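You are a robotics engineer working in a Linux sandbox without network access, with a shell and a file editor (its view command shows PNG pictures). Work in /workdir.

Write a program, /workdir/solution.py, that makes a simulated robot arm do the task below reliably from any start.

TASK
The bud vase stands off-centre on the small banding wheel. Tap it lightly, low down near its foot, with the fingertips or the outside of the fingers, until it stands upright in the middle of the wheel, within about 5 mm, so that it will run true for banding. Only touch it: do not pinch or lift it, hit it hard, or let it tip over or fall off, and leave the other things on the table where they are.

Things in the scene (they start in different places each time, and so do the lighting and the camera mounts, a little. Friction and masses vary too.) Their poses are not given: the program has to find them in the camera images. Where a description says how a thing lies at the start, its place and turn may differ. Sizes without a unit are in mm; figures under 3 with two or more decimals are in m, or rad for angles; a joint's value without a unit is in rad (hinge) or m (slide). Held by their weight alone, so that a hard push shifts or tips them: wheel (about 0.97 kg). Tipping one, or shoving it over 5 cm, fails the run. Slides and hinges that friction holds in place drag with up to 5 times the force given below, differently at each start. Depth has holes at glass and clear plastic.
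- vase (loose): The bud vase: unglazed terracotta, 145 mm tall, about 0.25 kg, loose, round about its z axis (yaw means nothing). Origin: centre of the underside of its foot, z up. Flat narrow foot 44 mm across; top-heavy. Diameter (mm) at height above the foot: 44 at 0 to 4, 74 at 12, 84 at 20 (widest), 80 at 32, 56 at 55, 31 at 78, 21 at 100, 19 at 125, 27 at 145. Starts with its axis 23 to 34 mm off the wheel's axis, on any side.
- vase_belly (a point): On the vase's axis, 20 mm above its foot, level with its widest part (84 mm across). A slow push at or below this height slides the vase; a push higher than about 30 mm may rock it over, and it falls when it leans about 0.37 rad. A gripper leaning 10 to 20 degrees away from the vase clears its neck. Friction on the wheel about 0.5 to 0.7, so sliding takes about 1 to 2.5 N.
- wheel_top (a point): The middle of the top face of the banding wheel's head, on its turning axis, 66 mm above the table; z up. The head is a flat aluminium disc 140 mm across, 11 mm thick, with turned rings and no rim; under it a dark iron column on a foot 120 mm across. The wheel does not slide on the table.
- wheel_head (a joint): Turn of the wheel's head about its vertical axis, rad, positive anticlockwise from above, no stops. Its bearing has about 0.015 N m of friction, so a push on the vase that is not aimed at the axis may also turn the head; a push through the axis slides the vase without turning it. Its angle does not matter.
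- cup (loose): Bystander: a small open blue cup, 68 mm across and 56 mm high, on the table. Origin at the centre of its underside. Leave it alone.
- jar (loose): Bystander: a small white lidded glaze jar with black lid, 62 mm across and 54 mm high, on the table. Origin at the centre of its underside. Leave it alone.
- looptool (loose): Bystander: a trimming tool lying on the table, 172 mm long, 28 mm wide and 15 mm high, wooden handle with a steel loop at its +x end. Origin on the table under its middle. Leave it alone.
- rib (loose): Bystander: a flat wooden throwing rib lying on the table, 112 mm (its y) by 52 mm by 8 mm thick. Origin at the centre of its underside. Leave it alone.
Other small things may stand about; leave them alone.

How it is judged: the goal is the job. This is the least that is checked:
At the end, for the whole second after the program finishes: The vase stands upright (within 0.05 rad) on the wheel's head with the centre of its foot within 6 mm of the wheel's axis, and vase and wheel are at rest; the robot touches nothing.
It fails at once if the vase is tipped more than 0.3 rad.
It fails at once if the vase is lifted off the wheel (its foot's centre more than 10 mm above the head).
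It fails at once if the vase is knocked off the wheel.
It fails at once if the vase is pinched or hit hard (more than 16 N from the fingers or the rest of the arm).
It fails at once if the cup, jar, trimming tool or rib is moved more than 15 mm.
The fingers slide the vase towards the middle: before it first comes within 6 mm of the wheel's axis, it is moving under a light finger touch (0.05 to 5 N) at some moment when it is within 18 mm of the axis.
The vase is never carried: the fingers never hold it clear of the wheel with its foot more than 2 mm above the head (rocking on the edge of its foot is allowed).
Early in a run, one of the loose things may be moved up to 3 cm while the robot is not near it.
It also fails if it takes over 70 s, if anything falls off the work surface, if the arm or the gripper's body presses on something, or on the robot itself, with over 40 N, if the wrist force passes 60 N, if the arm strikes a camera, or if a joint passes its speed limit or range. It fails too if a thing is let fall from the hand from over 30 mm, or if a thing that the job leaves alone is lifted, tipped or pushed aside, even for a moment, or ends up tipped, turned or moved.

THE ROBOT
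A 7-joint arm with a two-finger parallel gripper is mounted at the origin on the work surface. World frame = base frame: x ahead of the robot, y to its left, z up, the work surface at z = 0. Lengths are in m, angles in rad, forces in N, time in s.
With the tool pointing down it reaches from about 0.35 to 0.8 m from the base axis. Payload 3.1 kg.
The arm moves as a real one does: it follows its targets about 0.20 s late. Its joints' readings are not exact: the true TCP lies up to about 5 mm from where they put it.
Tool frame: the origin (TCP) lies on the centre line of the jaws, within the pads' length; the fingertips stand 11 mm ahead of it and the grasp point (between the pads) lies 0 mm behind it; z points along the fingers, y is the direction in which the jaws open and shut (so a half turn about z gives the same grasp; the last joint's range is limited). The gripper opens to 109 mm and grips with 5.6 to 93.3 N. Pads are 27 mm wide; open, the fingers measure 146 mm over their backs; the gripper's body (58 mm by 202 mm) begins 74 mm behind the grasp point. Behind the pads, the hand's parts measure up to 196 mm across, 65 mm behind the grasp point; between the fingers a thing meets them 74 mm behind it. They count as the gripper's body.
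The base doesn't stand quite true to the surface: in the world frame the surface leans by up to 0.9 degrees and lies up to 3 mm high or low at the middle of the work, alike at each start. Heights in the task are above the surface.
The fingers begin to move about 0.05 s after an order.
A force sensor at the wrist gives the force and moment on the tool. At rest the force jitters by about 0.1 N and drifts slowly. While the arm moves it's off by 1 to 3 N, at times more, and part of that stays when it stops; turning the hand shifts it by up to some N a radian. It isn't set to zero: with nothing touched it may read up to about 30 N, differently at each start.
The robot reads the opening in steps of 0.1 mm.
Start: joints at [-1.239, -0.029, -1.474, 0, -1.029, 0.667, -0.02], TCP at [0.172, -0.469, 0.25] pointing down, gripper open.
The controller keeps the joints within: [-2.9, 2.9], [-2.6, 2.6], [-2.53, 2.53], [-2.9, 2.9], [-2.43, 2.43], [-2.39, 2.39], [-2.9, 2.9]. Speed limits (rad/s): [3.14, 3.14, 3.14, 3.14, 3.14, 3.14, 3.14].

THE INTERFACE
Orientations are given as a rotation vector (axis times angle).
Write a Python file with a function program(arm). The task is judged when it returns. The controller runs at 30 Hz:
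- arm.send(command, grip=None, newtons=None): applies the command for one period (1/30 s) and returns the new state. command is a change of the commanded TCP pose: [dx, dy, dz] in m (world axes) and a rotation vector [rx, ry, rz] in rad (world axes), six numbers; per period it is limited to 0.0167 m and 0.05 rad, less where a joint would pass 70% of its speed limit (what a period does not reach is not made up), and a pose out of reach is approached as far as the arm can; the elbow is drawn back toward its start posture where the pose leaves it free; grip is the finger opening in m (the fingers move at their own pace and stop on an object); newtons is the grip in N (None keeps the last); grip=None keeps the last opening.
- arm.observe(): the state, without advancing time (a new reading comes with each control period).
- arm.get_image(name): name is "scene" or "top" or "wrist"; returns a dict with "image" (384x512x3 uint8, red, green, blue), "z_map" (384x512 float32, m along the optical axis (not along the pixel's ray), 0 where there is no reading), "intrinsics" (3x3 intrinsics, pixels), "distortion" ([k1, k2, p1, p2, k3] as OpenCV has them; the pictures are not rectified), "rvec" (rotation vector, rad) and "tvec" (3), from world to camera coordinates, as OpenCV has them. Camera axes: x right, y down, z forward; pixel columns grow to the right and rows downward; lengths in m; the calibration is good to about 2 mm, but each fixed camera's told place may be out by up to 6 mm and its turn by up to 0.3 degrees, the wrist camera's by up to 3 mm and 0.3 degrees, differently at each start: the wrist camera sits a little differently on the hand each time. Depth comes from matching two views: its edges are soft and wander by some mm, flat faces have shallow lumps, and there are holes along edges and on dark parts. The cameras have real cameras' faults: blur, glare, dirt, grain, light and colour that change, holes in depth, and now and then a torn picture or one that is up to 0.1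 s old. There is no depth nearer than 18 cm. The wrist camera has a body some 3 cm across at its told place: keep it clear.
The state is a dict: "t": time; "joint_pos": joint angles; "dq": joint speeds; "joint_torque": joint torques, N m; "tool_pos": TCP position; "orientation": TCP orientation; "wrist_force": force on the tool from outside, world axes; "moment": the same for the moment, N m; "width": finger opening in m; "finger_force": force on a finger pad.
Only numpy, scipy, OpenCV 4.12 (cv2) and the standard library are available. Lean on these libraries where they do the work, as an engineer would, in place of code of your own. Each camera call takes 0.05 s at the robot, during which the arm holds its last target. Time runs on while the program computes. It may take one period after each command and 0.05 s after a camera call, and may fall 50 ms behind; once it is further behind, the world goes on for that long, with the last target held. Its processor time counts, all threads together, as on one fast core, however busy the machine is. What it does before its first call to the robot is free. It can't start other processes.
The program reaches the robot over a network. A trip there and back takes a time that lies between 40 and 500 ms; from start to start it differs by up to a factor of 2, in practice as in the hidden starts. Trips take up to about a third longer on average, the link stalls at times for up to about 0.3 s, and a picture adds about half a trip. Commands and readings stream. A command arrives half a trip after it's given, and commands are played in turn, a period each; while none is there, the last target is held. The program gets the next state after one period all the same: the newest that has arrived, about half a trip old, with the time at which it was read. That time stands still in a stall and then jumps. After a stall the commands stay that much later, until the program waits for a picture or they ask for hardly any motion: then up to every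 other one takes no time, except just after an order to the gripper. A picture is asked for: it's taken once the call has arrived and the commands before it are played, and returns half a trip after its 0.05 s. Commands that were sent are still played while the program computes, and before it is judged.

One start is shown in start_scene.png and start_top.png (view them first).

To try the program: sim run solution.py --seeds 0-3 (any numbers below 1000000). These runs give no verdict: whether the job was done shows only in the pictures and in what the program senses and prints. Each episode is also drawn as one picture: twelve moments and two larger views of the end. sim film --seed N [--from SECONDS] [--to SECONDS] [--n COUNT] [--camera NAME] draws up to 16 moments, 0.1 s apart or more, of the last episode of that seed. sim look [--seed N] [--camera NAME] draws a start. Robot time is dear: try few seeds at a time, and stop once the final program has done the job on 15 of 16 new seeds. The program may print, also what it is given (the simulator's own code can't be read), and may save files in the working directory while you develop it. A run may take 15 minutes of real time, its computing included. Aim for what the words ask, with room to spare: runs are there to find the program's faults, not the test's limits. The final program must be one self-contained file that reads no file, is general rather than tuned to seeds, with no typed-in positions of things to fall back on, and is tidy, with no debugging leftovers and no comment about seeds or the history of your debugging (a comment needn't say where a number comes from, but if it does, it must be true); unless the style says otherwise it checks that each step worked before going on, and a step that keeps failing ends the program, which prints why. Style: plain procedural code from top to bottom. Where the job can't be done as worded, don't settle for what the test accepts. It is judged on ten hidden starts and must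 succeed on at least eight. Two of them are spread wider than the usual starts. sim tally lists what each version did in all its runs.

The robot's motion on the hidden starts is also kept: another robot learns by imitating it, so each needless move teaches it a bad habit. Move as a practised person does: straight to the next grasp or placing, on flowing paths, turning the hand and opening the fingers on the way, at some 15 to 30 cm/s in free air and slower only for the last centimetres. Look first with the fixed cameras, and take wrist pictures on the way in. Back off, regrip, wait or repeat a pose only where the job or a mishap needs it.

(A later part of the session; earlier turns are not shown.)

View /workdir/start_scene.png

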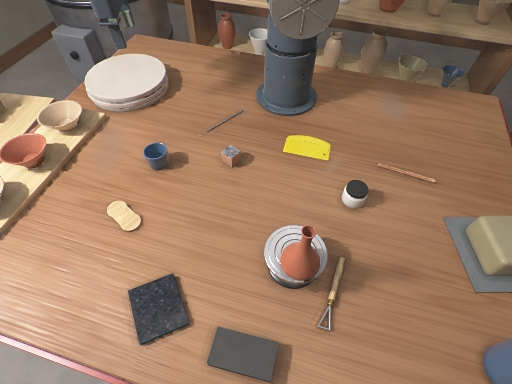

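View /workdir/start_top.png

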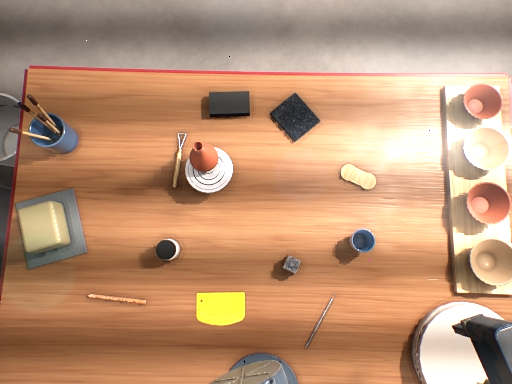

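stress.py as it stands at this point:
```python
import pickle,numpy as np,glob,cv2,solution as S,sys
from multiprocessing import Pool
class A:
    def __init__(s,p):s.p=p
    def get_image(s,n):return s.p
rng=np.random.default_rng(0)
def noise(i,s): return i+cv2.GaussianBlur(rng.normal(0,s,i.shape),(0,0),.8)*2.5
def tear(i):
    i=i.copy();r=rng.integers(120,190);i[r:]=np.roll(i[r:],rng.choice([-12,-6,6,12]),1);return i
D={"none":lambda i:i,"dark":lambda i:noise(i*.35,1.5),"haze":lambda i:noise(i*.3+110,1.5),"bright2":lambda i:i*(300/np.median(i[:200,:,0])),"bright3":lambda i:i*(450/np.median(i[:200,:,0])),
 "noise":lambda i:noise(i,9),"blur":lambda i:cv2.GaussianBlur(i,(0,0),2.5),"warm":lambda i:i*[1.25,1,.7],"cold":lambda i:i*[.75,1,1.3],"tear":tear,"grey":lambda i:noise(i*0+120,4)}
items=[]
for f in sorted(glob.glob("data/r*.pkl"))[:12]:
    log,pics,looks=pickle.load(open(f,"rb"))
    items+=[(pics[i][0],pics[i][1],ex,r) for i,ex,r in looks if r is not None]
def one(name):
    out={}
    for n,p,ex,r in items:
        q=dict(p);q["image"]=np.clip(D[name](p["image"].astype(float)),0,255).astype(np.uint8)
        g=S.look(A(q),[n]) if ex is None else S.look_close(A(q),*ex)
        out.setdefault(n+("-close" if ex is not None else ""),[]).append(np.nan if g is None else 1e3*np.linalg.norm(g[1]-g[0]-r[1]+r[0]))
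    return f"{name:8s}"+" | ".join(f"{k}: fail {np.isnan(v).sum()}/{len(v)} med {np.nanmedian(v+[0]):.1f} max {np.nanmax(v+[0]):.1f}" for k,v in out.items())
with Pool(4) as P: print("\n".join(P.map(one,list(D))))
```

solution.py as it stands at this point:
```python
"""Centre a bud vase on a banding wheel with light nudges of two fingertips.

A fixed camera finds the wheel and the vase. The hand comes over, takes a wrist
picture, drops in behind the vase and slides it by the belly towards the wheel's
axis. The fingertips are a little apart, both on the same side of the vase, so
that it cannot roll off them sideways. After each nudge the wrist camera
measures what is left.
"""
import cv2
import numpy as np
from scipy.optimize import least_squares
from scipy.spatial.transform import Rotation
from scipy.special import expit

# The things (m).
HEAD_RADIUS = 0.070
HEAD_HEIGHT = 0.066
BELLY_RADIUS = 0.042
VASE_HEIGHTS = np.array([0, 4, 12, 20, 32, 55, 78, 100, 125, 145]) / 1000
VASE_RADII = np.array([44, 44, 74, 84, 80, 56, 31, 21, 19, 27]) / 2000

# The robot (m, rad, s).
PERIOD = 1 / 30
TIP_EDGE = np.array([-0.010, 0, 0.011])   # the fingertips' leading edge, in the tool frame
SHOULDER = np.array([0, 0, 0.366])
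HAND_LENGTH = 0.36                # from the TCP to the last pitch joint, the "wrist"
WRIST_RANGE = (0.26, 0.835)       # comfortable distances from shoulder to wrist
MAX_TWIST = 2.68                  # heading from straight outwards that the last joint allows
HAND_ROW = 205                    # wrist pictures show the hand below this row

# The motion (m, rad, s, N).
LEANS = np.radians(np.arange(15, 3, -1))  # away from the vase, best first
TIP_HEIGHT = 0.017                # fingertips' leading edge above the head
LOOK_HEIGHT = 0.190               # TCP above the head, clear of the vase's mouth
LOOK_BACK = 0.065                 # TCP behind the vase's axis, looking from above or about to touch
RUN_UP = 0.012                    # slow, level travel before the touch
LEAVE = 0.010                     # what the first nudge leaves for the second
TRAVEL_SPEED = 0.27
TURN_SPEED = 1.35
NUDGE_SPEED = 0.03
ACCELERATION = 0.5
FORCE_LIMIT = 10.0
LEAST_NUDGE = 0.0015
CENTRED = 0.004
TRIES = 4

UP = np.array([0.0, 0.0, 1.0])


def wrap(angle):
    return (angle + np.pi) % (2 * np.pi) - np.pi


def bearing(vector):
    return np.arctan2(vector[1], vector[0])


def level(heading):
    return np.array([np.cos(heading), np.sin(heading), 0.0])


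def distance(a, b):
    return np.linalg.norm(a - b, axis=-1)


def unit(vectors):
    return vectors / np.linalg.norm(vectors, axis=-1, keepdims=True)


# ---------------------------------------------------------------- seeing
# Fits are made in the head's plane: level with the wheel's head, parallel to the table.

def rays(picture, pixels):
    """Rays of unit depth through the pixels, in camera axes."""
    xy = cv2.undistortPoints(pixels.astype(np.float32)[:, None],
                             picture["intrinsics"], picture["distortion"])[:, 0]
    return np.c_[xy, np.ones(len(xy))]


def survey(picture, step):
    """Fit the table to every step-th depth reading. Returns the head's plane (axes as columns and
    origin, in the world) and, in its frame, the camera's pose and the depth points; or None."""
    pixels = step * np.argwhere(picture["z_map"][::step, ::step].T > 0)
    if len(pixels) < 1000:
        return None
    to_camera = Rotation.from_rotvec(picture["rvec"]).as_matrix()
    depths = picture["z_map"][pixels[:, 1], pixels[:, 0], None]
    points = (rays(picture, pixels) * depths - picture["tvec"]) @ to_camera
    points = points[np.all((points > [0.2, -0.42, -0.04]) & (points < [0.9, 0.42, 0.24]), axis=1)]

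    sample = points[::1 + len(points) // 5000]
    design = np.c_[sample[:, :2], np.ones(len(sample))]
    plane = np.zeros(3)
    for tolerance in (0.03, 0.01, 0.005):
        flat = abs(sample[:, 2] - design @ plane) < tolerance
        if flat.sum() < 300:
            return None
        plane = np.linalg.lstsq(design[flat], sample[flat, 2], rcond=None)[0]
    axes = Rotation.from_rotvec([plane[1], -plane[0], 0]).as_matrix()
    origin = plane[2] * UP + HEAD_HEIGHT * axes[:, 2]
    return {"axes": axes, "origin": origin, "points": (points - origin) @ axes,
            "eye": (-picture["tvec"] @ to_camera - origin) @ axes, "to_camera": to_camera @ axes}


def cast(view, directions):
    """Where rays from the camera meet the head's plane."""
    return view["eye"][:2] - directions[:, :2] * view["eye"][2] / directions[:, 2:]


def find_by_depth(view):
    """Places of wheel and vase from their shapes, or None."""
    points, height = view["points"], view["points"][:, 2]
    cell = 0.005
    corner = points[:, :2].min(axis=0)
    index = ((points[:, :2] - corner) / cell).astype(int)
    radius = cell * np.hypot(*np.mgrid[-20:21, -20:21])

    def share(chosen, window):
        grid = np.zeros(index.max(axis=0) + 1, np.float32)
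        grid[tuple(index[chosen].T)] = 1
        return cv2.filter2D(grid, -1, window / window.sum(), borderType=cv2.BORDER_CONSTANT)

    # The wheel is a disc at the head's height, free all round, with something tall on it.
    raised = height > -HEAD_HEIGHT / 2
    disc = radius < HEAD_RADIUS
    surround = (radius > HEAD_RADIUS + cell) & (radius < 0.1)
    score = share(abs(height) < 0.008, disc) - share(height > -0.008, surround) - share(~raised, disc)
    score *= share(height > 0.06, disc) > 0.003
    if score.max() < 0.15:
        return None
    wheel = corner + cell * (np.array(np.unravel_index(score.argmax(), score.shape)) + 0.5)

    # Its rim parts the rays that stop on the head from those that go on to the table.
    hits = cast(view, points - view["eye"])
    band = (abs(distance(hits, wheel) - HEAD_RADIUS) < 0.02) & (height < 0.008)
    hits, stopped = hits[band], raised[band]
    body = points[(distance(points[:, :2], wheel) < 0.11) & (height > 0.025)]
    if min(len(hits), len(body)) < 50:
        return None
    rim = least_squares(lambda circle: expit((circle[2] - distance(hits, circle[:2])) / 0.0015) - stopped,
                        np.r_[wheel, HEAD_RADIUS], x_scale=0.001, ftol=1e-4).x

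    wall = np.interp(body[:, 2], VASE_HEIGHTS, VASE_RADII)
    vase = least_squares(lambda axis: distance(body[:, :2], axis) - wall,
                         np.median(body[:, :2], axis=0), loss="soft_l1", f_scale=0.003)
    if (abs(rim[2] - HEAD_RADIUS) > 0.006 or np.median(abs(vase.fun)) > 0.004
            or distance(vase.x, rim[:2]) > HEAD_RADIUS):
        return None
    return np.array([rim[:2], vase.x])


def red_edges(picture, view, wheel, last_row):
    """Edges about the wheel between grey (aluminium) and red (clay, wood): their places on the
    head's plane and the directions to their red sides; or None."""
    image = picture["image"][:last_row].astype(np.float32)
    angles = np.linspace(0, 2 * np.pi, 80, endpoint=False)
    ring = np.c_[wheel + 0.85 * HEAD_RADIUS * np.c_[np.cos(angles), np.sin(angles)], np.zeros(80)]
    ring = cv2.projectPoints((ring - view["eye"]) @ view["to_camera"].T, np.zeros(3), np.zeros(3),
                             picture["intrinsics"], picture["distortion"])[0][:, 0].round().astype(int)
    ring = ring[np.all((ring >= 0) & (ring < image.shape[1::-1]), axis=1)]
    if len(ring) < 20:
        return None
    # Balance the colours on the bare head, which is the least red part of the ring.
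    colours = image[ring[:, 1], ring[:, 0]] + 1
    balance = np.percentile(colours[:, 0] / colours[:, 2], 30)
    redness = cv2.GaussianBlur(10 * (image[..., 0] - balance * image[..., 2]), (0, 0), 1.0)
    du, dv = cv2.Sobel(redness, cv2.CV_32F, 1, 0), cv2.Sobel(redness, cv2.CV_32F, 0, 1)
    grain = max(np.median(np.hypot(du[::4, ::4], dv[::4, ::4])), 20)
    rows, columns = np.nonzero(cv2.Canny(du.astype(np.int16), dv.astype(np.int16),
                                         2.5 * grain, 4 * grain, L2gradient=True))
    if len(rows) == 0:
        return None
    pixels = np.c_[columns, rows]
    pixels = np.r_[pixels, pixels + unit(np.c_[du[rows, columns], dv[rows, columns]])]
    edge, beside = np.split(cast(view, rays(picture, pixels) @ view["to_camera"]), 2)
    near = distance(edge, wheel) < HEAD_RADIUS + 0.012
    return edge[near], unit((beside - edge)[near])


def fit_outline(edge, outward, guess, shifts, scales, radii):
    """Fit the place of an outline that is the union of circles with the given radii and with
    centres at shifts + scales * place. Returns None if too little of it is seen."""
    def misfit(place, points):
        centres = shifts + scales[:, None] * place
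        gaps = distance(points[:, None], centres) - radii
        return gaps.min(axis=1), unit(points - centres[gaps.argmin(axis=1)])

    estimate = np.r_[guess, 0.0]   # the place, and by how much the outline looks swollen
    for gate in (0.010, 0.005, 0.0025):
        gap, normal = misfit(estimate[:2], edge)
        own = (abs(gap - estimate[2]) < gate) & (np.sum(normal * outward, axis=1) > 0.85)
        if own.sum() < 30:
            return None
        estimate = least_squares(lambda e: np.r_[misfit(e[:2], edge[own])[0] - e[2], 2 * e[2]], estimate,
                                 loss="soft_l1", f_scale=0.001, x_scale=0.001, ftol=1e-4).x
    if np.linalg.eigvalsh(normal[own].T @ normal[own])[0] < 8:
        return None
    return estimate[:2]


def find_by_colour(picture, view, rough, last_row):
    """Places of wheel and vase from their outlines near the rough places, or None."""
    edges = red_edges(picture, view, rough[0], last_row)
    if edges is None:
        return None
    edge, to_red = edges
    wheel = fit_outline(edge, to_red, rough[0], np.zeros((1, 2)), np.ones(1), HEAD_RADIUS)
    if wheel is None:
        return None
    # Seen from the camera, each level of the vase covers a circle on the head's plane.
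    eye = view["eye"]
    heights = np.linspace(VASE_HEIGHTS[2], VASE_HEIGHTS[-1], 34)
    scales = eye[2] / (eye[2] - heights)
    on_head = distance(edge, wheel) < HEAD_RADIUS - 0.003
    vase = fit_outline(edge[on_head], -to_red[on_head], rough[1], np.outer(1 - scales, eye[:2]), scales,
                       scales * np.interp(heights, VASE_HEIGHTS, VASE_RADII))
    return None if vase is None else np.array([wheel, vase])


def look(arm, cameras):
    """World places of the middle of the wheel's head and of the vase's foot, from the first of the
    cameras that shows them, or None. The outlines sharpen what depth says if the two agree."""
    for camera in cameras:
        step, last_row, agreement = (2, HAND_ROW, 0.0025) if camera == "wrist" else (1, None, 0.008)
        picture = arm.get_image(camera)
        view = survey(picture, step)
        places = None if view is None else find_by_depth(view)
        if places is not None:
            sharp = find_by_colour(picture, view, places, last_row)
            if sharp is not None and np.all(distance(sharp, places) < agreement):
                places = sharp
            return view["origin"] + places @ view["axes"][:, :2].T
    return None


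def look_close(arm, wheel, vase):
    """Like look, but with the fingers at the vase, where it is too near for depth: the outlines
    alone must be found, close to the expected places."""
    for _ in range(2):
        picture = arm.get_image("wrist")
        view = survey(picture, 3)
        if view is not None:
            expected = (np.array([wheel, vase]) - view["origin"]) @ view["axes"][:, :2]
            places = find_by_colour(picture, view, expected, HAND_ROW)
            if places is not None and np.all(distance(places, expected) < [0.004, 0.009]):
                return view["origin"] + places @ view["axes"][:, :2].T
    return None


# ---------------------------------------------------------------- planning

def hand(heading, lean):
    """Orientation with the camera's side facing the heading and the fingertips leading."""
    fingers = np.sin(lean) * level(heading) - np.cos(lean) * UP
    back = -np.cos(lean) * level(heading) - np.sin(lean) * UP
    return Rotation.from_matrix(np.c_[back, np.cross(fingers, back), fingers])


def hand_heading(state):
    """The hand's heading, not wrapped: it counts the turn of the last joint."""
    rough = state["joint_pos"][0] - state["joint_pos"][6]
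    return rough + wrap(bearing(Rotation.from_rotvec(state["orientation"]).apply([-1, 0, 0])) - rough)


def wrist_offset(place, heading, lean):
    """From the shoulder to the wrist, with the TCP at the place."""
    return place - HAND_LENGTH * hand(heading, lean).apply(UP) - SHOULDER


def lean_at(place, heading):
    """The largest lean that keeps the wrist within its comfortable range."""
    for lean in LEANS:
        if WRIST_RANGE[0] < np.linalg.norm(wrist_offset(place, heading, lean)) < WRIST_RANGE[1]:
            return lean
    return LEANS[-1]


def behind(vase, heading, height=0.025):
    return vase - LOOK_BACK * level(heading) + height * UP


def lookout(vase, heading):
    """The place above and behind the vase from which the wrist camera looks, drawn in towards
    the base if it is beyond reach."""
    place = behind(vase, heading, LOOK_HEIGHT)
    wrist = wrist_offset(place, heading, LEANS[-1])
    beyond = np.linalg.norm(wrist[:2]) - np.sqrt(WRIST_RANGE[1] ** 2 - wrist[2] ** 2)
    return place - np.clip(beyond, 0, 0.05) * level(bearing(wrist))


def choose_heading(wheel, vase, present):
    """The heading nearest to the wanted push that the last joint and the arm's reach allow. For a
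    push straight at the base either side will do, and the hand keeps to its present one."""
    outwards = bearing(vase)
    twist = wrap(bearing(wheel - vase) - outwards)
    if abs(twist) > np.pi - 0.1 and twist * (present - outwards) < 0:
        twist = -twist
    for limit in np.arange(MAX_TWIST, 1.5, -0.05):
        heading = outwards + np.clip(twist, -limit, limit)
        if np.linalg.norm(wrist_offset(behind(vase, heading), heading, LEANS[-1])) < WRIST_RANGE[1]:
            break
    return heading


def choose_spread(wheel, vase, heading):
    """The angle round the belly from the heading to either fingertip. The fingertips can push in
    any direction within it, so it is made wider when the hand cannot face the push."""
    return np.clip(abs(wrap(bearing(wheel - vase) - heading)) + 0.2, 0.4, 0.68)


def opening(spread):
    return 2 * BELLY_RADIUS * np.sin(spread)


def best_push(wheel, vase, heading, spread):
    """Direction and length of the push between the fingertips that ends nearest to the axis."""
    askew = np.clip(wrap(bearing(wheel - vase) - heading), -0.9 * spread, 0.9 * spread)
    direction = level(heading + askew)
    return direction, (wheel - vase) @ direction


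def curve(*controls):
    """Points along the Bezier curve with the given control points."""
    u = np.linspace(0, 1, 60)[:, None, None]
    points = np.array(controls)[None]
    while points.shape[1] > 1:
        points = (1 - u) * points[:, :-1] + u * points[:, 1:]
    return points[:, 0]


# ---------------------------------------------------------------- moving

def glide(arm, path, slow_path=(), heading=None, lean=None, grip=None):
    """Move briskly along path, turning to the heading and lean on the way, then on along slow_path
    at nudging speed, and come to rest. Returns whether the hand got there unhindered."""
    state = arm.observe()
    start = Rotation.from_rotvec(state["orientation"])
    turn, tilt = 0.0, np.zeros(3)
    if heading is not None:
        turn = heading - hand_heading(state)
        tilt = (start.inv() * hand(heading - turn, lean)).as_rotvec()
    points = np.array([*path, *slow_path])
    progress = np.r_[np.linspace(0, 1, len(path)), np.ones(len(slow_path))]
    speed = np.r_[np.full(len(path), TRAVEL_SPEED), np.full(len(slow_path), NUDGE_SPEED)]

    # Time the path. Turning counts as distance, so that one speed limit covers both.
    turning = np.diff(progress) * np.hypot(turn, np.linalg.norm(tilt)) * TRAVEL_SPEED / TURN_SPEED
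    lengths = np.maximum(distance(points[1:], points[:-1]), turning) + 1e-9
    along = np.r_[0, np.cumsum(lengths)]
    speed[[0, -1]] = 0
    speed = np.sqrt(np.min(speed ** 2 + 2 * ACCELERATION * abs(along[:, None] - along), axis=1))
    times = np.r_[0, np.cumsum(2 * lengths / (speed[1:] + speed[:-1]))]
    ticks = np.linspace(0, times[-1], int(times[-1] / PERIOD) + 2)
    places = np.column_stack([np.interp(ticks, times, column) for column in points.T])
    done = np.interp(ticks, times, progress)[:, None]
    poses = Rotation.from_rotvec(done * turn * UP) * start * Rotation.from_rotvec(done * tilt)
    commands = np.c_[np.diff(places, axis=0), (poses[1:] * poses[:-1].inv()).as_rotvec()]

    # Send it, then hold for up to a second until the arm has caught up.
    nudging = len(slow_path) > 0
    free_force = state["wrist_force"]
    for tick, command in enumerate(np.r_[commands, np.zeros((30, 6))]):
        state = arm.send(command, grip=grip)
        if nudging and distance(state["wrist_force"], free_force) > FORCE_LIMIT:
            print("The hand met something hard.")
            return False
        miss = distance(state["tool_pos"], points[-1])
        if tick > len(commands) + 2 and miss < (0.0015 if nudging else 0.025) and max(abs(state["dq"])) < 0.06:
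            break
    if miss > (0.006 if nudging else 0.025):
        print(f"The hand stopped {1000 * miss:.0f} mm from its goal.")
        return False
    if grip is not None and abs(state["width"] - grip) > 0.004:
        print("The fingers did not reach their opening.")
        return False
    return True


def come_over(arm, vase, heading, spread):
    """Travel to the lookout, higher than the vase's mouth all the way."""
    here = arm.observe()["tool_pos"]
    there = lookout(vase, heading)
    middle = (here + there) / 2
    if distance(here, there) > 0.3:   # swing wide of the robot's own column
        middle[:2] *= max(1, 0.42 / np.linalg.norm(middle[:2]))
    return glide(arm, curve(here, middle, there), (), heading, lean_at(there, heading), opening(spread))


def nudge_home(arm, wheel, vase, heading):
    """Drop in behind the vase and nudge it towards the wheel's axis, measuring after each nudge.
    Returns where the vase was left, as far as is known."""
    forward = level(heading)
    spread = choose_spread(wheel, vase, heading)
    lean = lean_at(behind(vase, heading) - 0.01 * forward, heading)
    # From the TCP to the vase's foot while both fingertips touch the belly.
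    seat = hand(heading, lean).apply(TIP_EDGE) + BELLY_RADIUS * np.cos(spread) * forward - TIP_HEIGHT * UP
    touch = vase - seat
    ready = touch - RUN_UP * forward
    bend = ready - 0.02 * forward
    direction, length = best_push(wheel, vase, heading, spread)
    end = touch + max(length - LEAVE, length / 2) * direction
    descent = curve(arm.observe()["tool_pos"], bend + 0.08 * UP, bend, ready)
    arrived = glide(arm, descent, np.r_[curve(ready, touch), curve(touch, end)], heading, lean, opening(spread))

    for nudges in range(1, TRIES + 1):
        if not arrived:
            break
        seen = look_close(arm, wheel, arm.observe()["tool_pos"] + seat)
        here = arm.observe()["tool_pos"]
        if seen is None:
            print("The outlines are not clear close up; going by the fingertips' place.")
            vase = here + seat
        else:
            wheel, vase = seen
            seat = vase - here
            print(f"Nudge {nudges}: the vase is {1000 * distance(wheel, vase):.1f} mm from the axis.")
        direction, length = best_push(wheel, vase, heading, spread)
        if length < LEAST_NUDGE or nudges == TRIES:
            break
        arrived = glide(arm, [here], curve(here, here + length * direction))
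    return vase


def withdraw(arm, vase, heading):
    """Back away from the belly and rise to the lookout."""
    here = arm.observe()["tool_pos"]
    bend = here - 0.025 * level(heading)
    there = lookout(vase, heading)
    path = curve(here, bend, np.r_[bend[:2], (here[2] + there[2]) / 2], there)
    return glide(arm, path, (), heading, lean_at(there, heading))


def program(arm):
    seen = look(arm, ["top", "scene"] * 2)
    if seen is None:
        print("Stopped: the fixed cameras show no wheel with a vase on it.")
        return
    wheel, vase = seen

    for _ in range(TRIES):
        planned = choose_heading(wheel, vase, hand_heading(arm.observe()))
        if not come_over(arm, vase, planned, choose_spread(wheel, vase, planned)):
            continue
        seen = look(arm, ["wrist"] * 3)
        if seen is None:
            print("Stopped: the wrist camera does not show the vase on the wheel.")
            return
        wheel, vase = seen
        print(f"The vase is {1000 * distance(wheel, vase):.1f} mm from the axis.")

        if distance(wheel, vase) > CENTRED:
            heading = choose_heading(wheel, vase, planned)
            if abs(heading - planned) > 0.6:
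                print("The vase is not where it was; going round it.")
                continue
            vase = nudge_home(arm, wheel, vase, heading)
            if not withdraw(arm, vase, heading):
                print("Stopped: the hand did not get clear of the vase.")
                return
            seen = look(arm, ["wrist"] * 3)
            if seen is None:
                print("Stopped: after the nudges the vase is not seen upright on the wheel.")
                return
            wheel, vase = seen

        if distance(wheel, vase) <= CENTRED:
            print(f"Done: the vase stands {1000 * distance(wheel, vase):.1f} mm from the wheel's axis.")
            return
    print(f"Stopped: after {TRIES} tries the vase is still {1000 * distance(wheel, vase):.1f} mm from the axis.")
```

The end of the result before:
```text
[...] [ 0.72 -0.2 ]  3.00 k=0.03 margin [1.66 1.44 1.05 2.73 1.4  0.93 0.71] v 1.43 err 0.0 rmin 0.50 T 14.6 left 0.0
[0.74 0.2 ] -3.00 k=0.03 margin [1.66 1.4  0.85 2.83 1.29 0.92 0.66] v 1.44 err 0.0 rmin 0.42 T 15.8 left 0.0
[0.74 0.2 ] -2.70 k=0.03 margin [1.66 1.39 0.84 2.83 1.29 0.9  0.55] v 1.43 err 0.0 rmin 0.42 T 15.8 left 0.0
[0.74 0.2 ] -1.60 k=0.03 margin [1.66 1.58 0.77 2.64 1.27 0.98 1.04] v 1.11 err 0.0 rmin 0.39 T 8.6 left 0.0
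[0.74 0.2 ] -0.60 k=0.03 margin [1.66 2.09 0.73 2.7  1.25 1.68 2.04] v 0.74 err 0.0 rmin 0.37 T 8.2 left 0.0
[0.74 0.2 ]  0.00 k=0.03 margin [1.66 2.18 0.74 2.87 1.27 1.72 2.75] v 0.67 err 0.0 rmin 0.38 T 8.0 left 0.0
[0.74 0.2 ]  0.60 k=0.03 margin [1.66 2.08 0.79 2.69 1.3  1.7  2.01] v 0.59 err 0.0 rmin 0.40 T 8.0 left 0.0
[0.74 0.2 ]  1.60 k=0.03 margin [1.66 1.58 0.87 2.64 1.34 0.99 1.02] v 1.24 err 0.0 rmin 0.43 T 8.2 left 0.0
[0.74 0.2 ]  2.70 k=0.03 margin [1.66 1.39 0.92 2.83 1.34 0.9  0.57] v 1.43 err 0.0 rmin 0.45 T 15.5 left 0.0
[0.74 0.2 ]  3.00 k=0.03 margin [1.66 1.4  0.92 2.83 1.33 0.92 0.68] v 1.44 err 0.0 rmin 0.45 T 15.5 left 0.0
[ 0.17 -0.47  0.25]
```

```bash
cd /workdir; export OMP_NUM_THREADS=1; cp solution.py s0.py
for v in "1.5 2 3" "1.5 1.5 2.5" "1.0 1.5 2.5"; do set -- $v; sed "s/(0, 0), 1.0)/(0, 0), $1)/; s/2.5 \* grain, 4 \* grain/$2 * grain, $3 * grain/" s0.py > solution.py; echo $v; python3 stress.py | sed 's/top:.*| wrist:/wrist:/'; done; cp s0.py solution.py
```

```bash
cd /workdir; for s in $(seq 40 75); do f=$(sim look --seed $s --camera top | awk '{print $2}'); cp $f data/L$s.png; done
python3 - <<'E'
import cv2,numpy as np
ims=[]
for s in range(40,76):
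    i=cv2.imread(f"data/L{s}.png")[100:290,140:370].copy();cv2.putText(i,str(s),(3,18),0,.7,(255,0,0),2);ims.append(i)
cv2.imwrite("a.png",np.vstack([np.hstack(ims[r*6:r*6+6]) for r in range(6)]))
E
```

View /workdir/a.png

```text
1.5 2 3
none    wrist: fail 0/8 med 0.3 max 1.3 | wrist-close: fail 0/8 med 0.2 max 0.5
dark    wrist: fail 0/8 med 0.5 max 1.4 | wrist-close: fail 0/8 med 0.3 max 0.9
haze    wrist: fail 0/8 med 0.4 max 1.2 | wrist-close: fail 0/8 med 0.2 max 1.3
bright2 wrist: fail 0/8 med 1.7 max 2.6 | wrist-close: fail 2/8 med 0.7 max 3.5
bright3 wrist: fail 0/8 med 1.1 max 1.8 | wrist-close: fail 4/8 med 1.0 max 3.8
noise   wrist: fail 0/8 med 0.9 max 1.6 | wrist-close: fail 1/8 med 0.2 max 1.7
blur    wrist: fail 0/8 med 0.7 max 2.3 | wrist-close: fail 0/8 med 0.3 max 0.7
warm    wrist: fail 0/8 med 0.3 max 1.3 | wrist-close: fail 0/8 med 0.2 max 0.3
cold    wrist: fail 0/8 med 0.4 max 1.3 | wrist-close: fail 0/8 med 0.4 max 1.7
tear    wrist: fail 0/8 med 1.1 max 1.8 | wrist-close: fail 5/8 med 1.8 max 4.8
grey    wrist: fail 0/8 med 1.1 max 1.8 | wrist-close: fail 8/8 med 0.0 max 0.0
1.5 1.5 2.5
none    wrist: fail 0/8 med 0.3 max 1.3 | wrist-close: fail 0/8 med 0.2 max 0.5
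dark    wrist: fail 0/8 med 0.4 max 1.4 | wrist-close: fail 0/8 med 0.2 max 1.0
haze    wrist: fail 0/8 med 0.4 max 1.3 | wrist-close: fail 0/8 med 0.2 max 1.3
bright2 wrist: fail 0/8 med 1.4 max 1.8 | wrist-close: fail 1/8 med 0.9 max 4.2
bright3 wrist: fail 0/8 med 1.1 max 1.8 | wrist-close: fail 4/8 med 1.2 max 1.3
noise   wrist: fail 0/8 med 0.7 max 1.6 | wrist-close: fail 0/8 med 0.2 max 1.9
blur    wrist: fail 0/8 med 0.7 max 2.3 | wrist-close: fail 0/8 med 0.2 max 0.7
warm    wrist: fail 0/8 med 0.3 max 1.3 | wrist-close: fail 0/8 med 0.2 max 0.3
cold    wrist: fail 0/8 med 0.4 max 1.3 | wrist-close: fail 0/8 med 0.4 max 1.7
tear    wrist: fail 0/8 med 1.1 max 1.8 | wrist-close: fail 5/8 med 1.8 max 4.9
grey    wrist: fail 0/8 med 1.1 max 1.8 | wrist-close: fail 8/8 med 0.0 max 0.0
1.0 1.5 2.5
none    wrist: fail 0/8 med 0.2 max 1.1 | wrist-close: fail 0/8 med 0.2 max 0.8
dark    wrist: fail 0/8 med 0.5 max 1.1 | wrist-close: fail 0/8 med 0.3 max 0.7
haze    wrist: fail 0/8 med 0.4 max 0.9 | wrist-close: fail 0/8 med 0.3 max 1.5
bright2 wrist: fail 0/8 med 1.4 max 3.0 | wrist-close: fail 1/8 med 1.0 max 4.0
bright3 wrist: fail 0/8 med 1.1 max 1.8 | wrist-close: fail 3/8 med 1.0 max 2.8
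noise   wrist: fail 0/8 med 0.5 max 2.2 | wrist-close: fail 0/8 med 0.3 max 2.3
blur    wrist: fail 0/8 med 0.6 max 2.1 | wrist-close: fail 0/8 med 0.3 max 1.0
warm    wrist: fail 0/8 med 0.2 max 1.2 | wrist-close: fail 0/8 med 0.1 max 0.3
cold    wrist: fail 0/8 med 0.5 max 1.3 | wrist-close: fail 0/8 med 0.4 max 2.0
tear    wrist: fail 0/8 med 1.0 max 2.0 | wrist-close: fail 4/8 med 3.3 max 7.1
grey    wrist: fail 0/8 med 1.1 max 1.8 | wrist-close: fail 8/8 med 0.0 max 0.0
```

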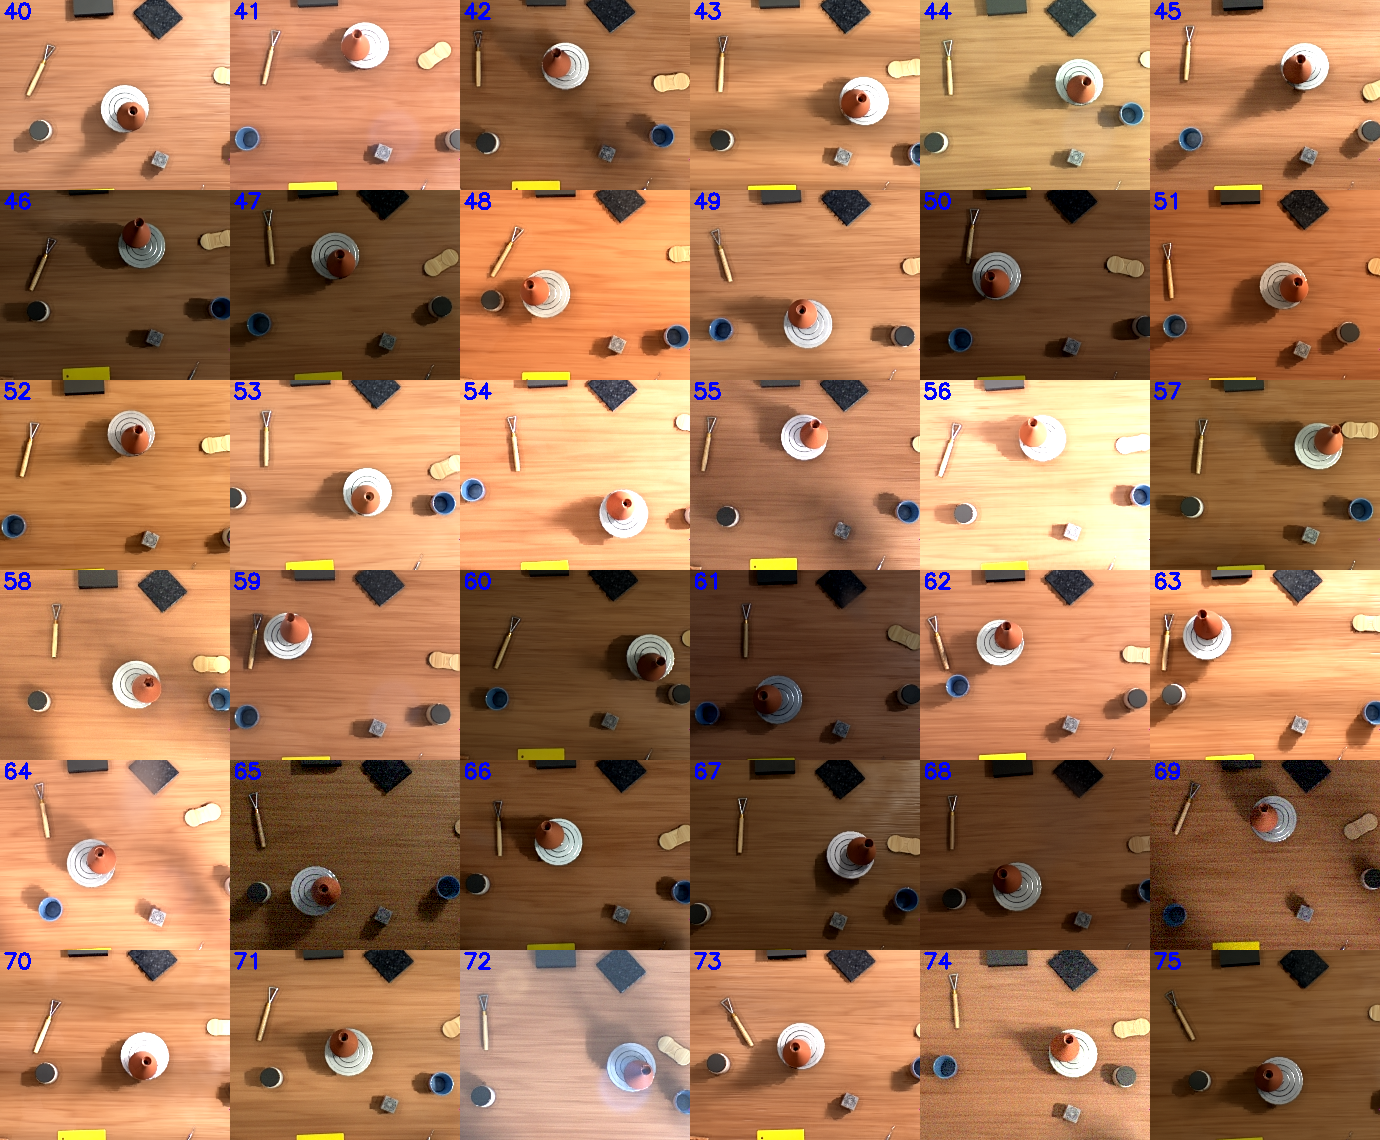

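```bash
cd /workdir; sed "s/(0, 0), 1.0)/(0, 0), 1.5)/; s/2.5 \* grain, 4 \* grain/1.5 * grain, 2.5 * grain/" s0.py > solution.py; cat solution.py wrap.txt > dev.py; sim run dev.py --seeds 63,46,48,40 | tee out.txt; python3 ana.py $(awk '/key/{print $2}' out.txt)
```

View /workdir/a.png

```text
seed 63: ran (12.34 s, 0.2 s of it while the program computed)
  peaks (forces smoothed over 0.04 s; joint_speed as a share of its limit): {'wrist_N': 1.71, 'joint_speed': 0.4}
  printed:
    The vase is 23.5 mm from the axis.
    Nudge 1: the vase is 10.3 mm from the axis.
    Nudge 2: the vase is 0.7 mm from the axis.
    Done: the vase stands 1.2 mm from the wheel's axis.
    key 97698
seed 46: ran (12.09 s, 0.21 s of it while the program computed)
  peaks (forces smoothed over 0.04 s; joint_speed as a share of its limit): {'wrist_N': 1.62, 'joint_speed': 0.39}
  printed:
    The vase is 30.4 mm from the axis.
    Nudge 1: the vase is 5.7 mm from the axis.
    Nudge 2: the vase is 0.9 mm from the axis.
    Done: the vase stands 0.6 mm from the wheel's axis.
    key 28652
seed 48: ran (12.62 s, 0.22 s of it while the program computed)
  peaks (forces smoothed over 0.04 s; joint_speed as a share of its limit): {'wrist_N': 2.82, 'joint_speed': 0.32}
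  printed:
    The vase is 27.8 mm from the axis.
    Nudge 1: the vase is 6.8 mm from the axis.
    Nudge 2: the vase is 0.5 mm from the axis.
    Done: the vase stands 0.5 mm from the wheel's axis.
    key 08104
seed 40: ran (10.42 s, 0.23 s of it while the program computed)
  peaks (forces smoothed over 0.04 s; joint_speed as a share of its limit): {'wrist_N': 1.57, 'joint_speed': 0.17}
  printed:
    The vase is 28.2 mm from the axis.
    Nudge 1: the vase is 11.7 mm from the axis.
    Nudge 2: the vase is 1.4 mm from the axis.
    Done: the vase stands 1.9 mm from the wheel's axis.
    key 43523
seed 40 drawn, picture: /workdir/pics/film_14_40.png
seed 46 drawn, picture: /workdir/pics/film_14_46.png
seed 48 drawn, picture: /workdir/pics/film_14_48.png
seed 63 drawn, picture: /workdir/pics/film_14_63.png
4 run
== 97698 npics 5 jmargin 0.13 ff max 0.32 width 33
  t=0.1 top [607.1 172.6  65.5] [23.6 -4.2] seat [-433.5  649.3 -173.8] lean 1 ff 0.00
  t=4.7 wrist [613.  182.7  60.1] [23.  -4.8] seat [  64.3  -17.2 -204.6] lean 16 ff 0.00
  t=7.4 wrist [612.5 182.9  59.4] [ 9.5 -3.8] seat [ 52.1   2.  -26.3] lean 15 ff 0.27
  t=8.4 wrist [612.5 182.8  59.3] [-0.5  0.5] seat [ 52.7   1.7 -26.3] lean 15 ff 0.27
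  t=10.1 wrist [612.4 182.8  59.8] [-1.1  0.5] seat [  65.1   -0.3 -188.1] lean 15 ff 0.00
  end scene [-1.9  0.4] colour
  touch z 25.7 speed 26 min z 24.2
== 28652 npics 5 jmargin 0.22 ff max 0.49 width 33
  t=0.1 top [629.1 -48.3  62.1] [29.7 15.4] seat [-234.8  606.3 -177.2] lean 1 ff 0.00
  t=4.4 wrist [624.5 -46.7  61. ] [26.1 15.6] seat [  69.9  -11.6 -201. ] lean 16 ff 0.00
  t=7.5 wrist [623.9 -46.6  61.2] [5.4 1.7] seat [ 55.6   0.5 -25.3] lean 15 ff 0.15
  t=8.3 wrist [623.8 -46.6  61.2] [ 0.9 -0.3] seat [ 55.7   0.9 -24.8] lean 15 ff 0.34
  t=9.9 wrist [623.6 -47.2  60.8] [0.5 0.2] seat [  64.9    0.3 -189. ] lean 15 ff 0.00
  end scene [1.5 1.7] colour
  touch z 26.1 speed 33 min z 24.4
== 08104 npics 5 jmargin 0.62 ff max 0.49 width 33
  t=0.2 top [500.7 123.7  55.4] [ 3.7 28.4] seat [-461.7  525.2 -184.3] lean 1 ff 0.00
  t=4.6 wrist [492.4 124.9  58.2] [ 3.3 27.6] seat [  58.3  -11.3 -197.7] lean 16 ff 0.00
  t=7.6 wrist [492.2 124.7  58.8] [2.  6.5] seat [ 55.7   0.9 -23.9] lean 15 ff 0.45
  t=8.4 wrist [492.3 124.8  58.9] [-0.2 -0.4] seat [ 55.8   0.9 -23.7] lean 15 ff 0.44
  t=10.3 wrist [492.1 124.5  58.1] [-0.1 -0.5] seat [  65.1    0.5 -189.5] lean 15 ff 0.00
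  end top [0.4 0.6] colour
  end scene [ 1.9 -0.2] colour
  touch z 24.6 speed 15 min z 24.4
== 43523 npics 5 jmargin 0.39 ff max 0.35 width 33
  t=0.1 top [495.9  15.3  50.1] [-23.6 -16.9] seat [-328.4  442.1 -188.9] lean 1 ff 0.00
  t=3.2 wrist [497.9  23.7  59.4] [-22.3 -17.2] seat [  75.9   12.  -190.8] lean 16 ff 0.00
  t=5.8 wrist [500.   23.5  58.9] [-10.9  -4.3] seat [ 51.2   1.3 -25.6] lean 15 ff 0.32
  t=6.6 wrist [499.2  23.1  59. ] [0.9 1.1] seat [ 51.6   1.6 -25.6] lean 15 ff 0.32
  t=8.2 wrist [498.4  23.6  59.4] [1.6 1.1] seat [  65.3    0.5 -188.7] lean 15 ff 0.00
  end top [1.5 1.8] colour
  end scene [3.2 1.5] colour
  touch z 25.9 speed 28 min z 25.2
```

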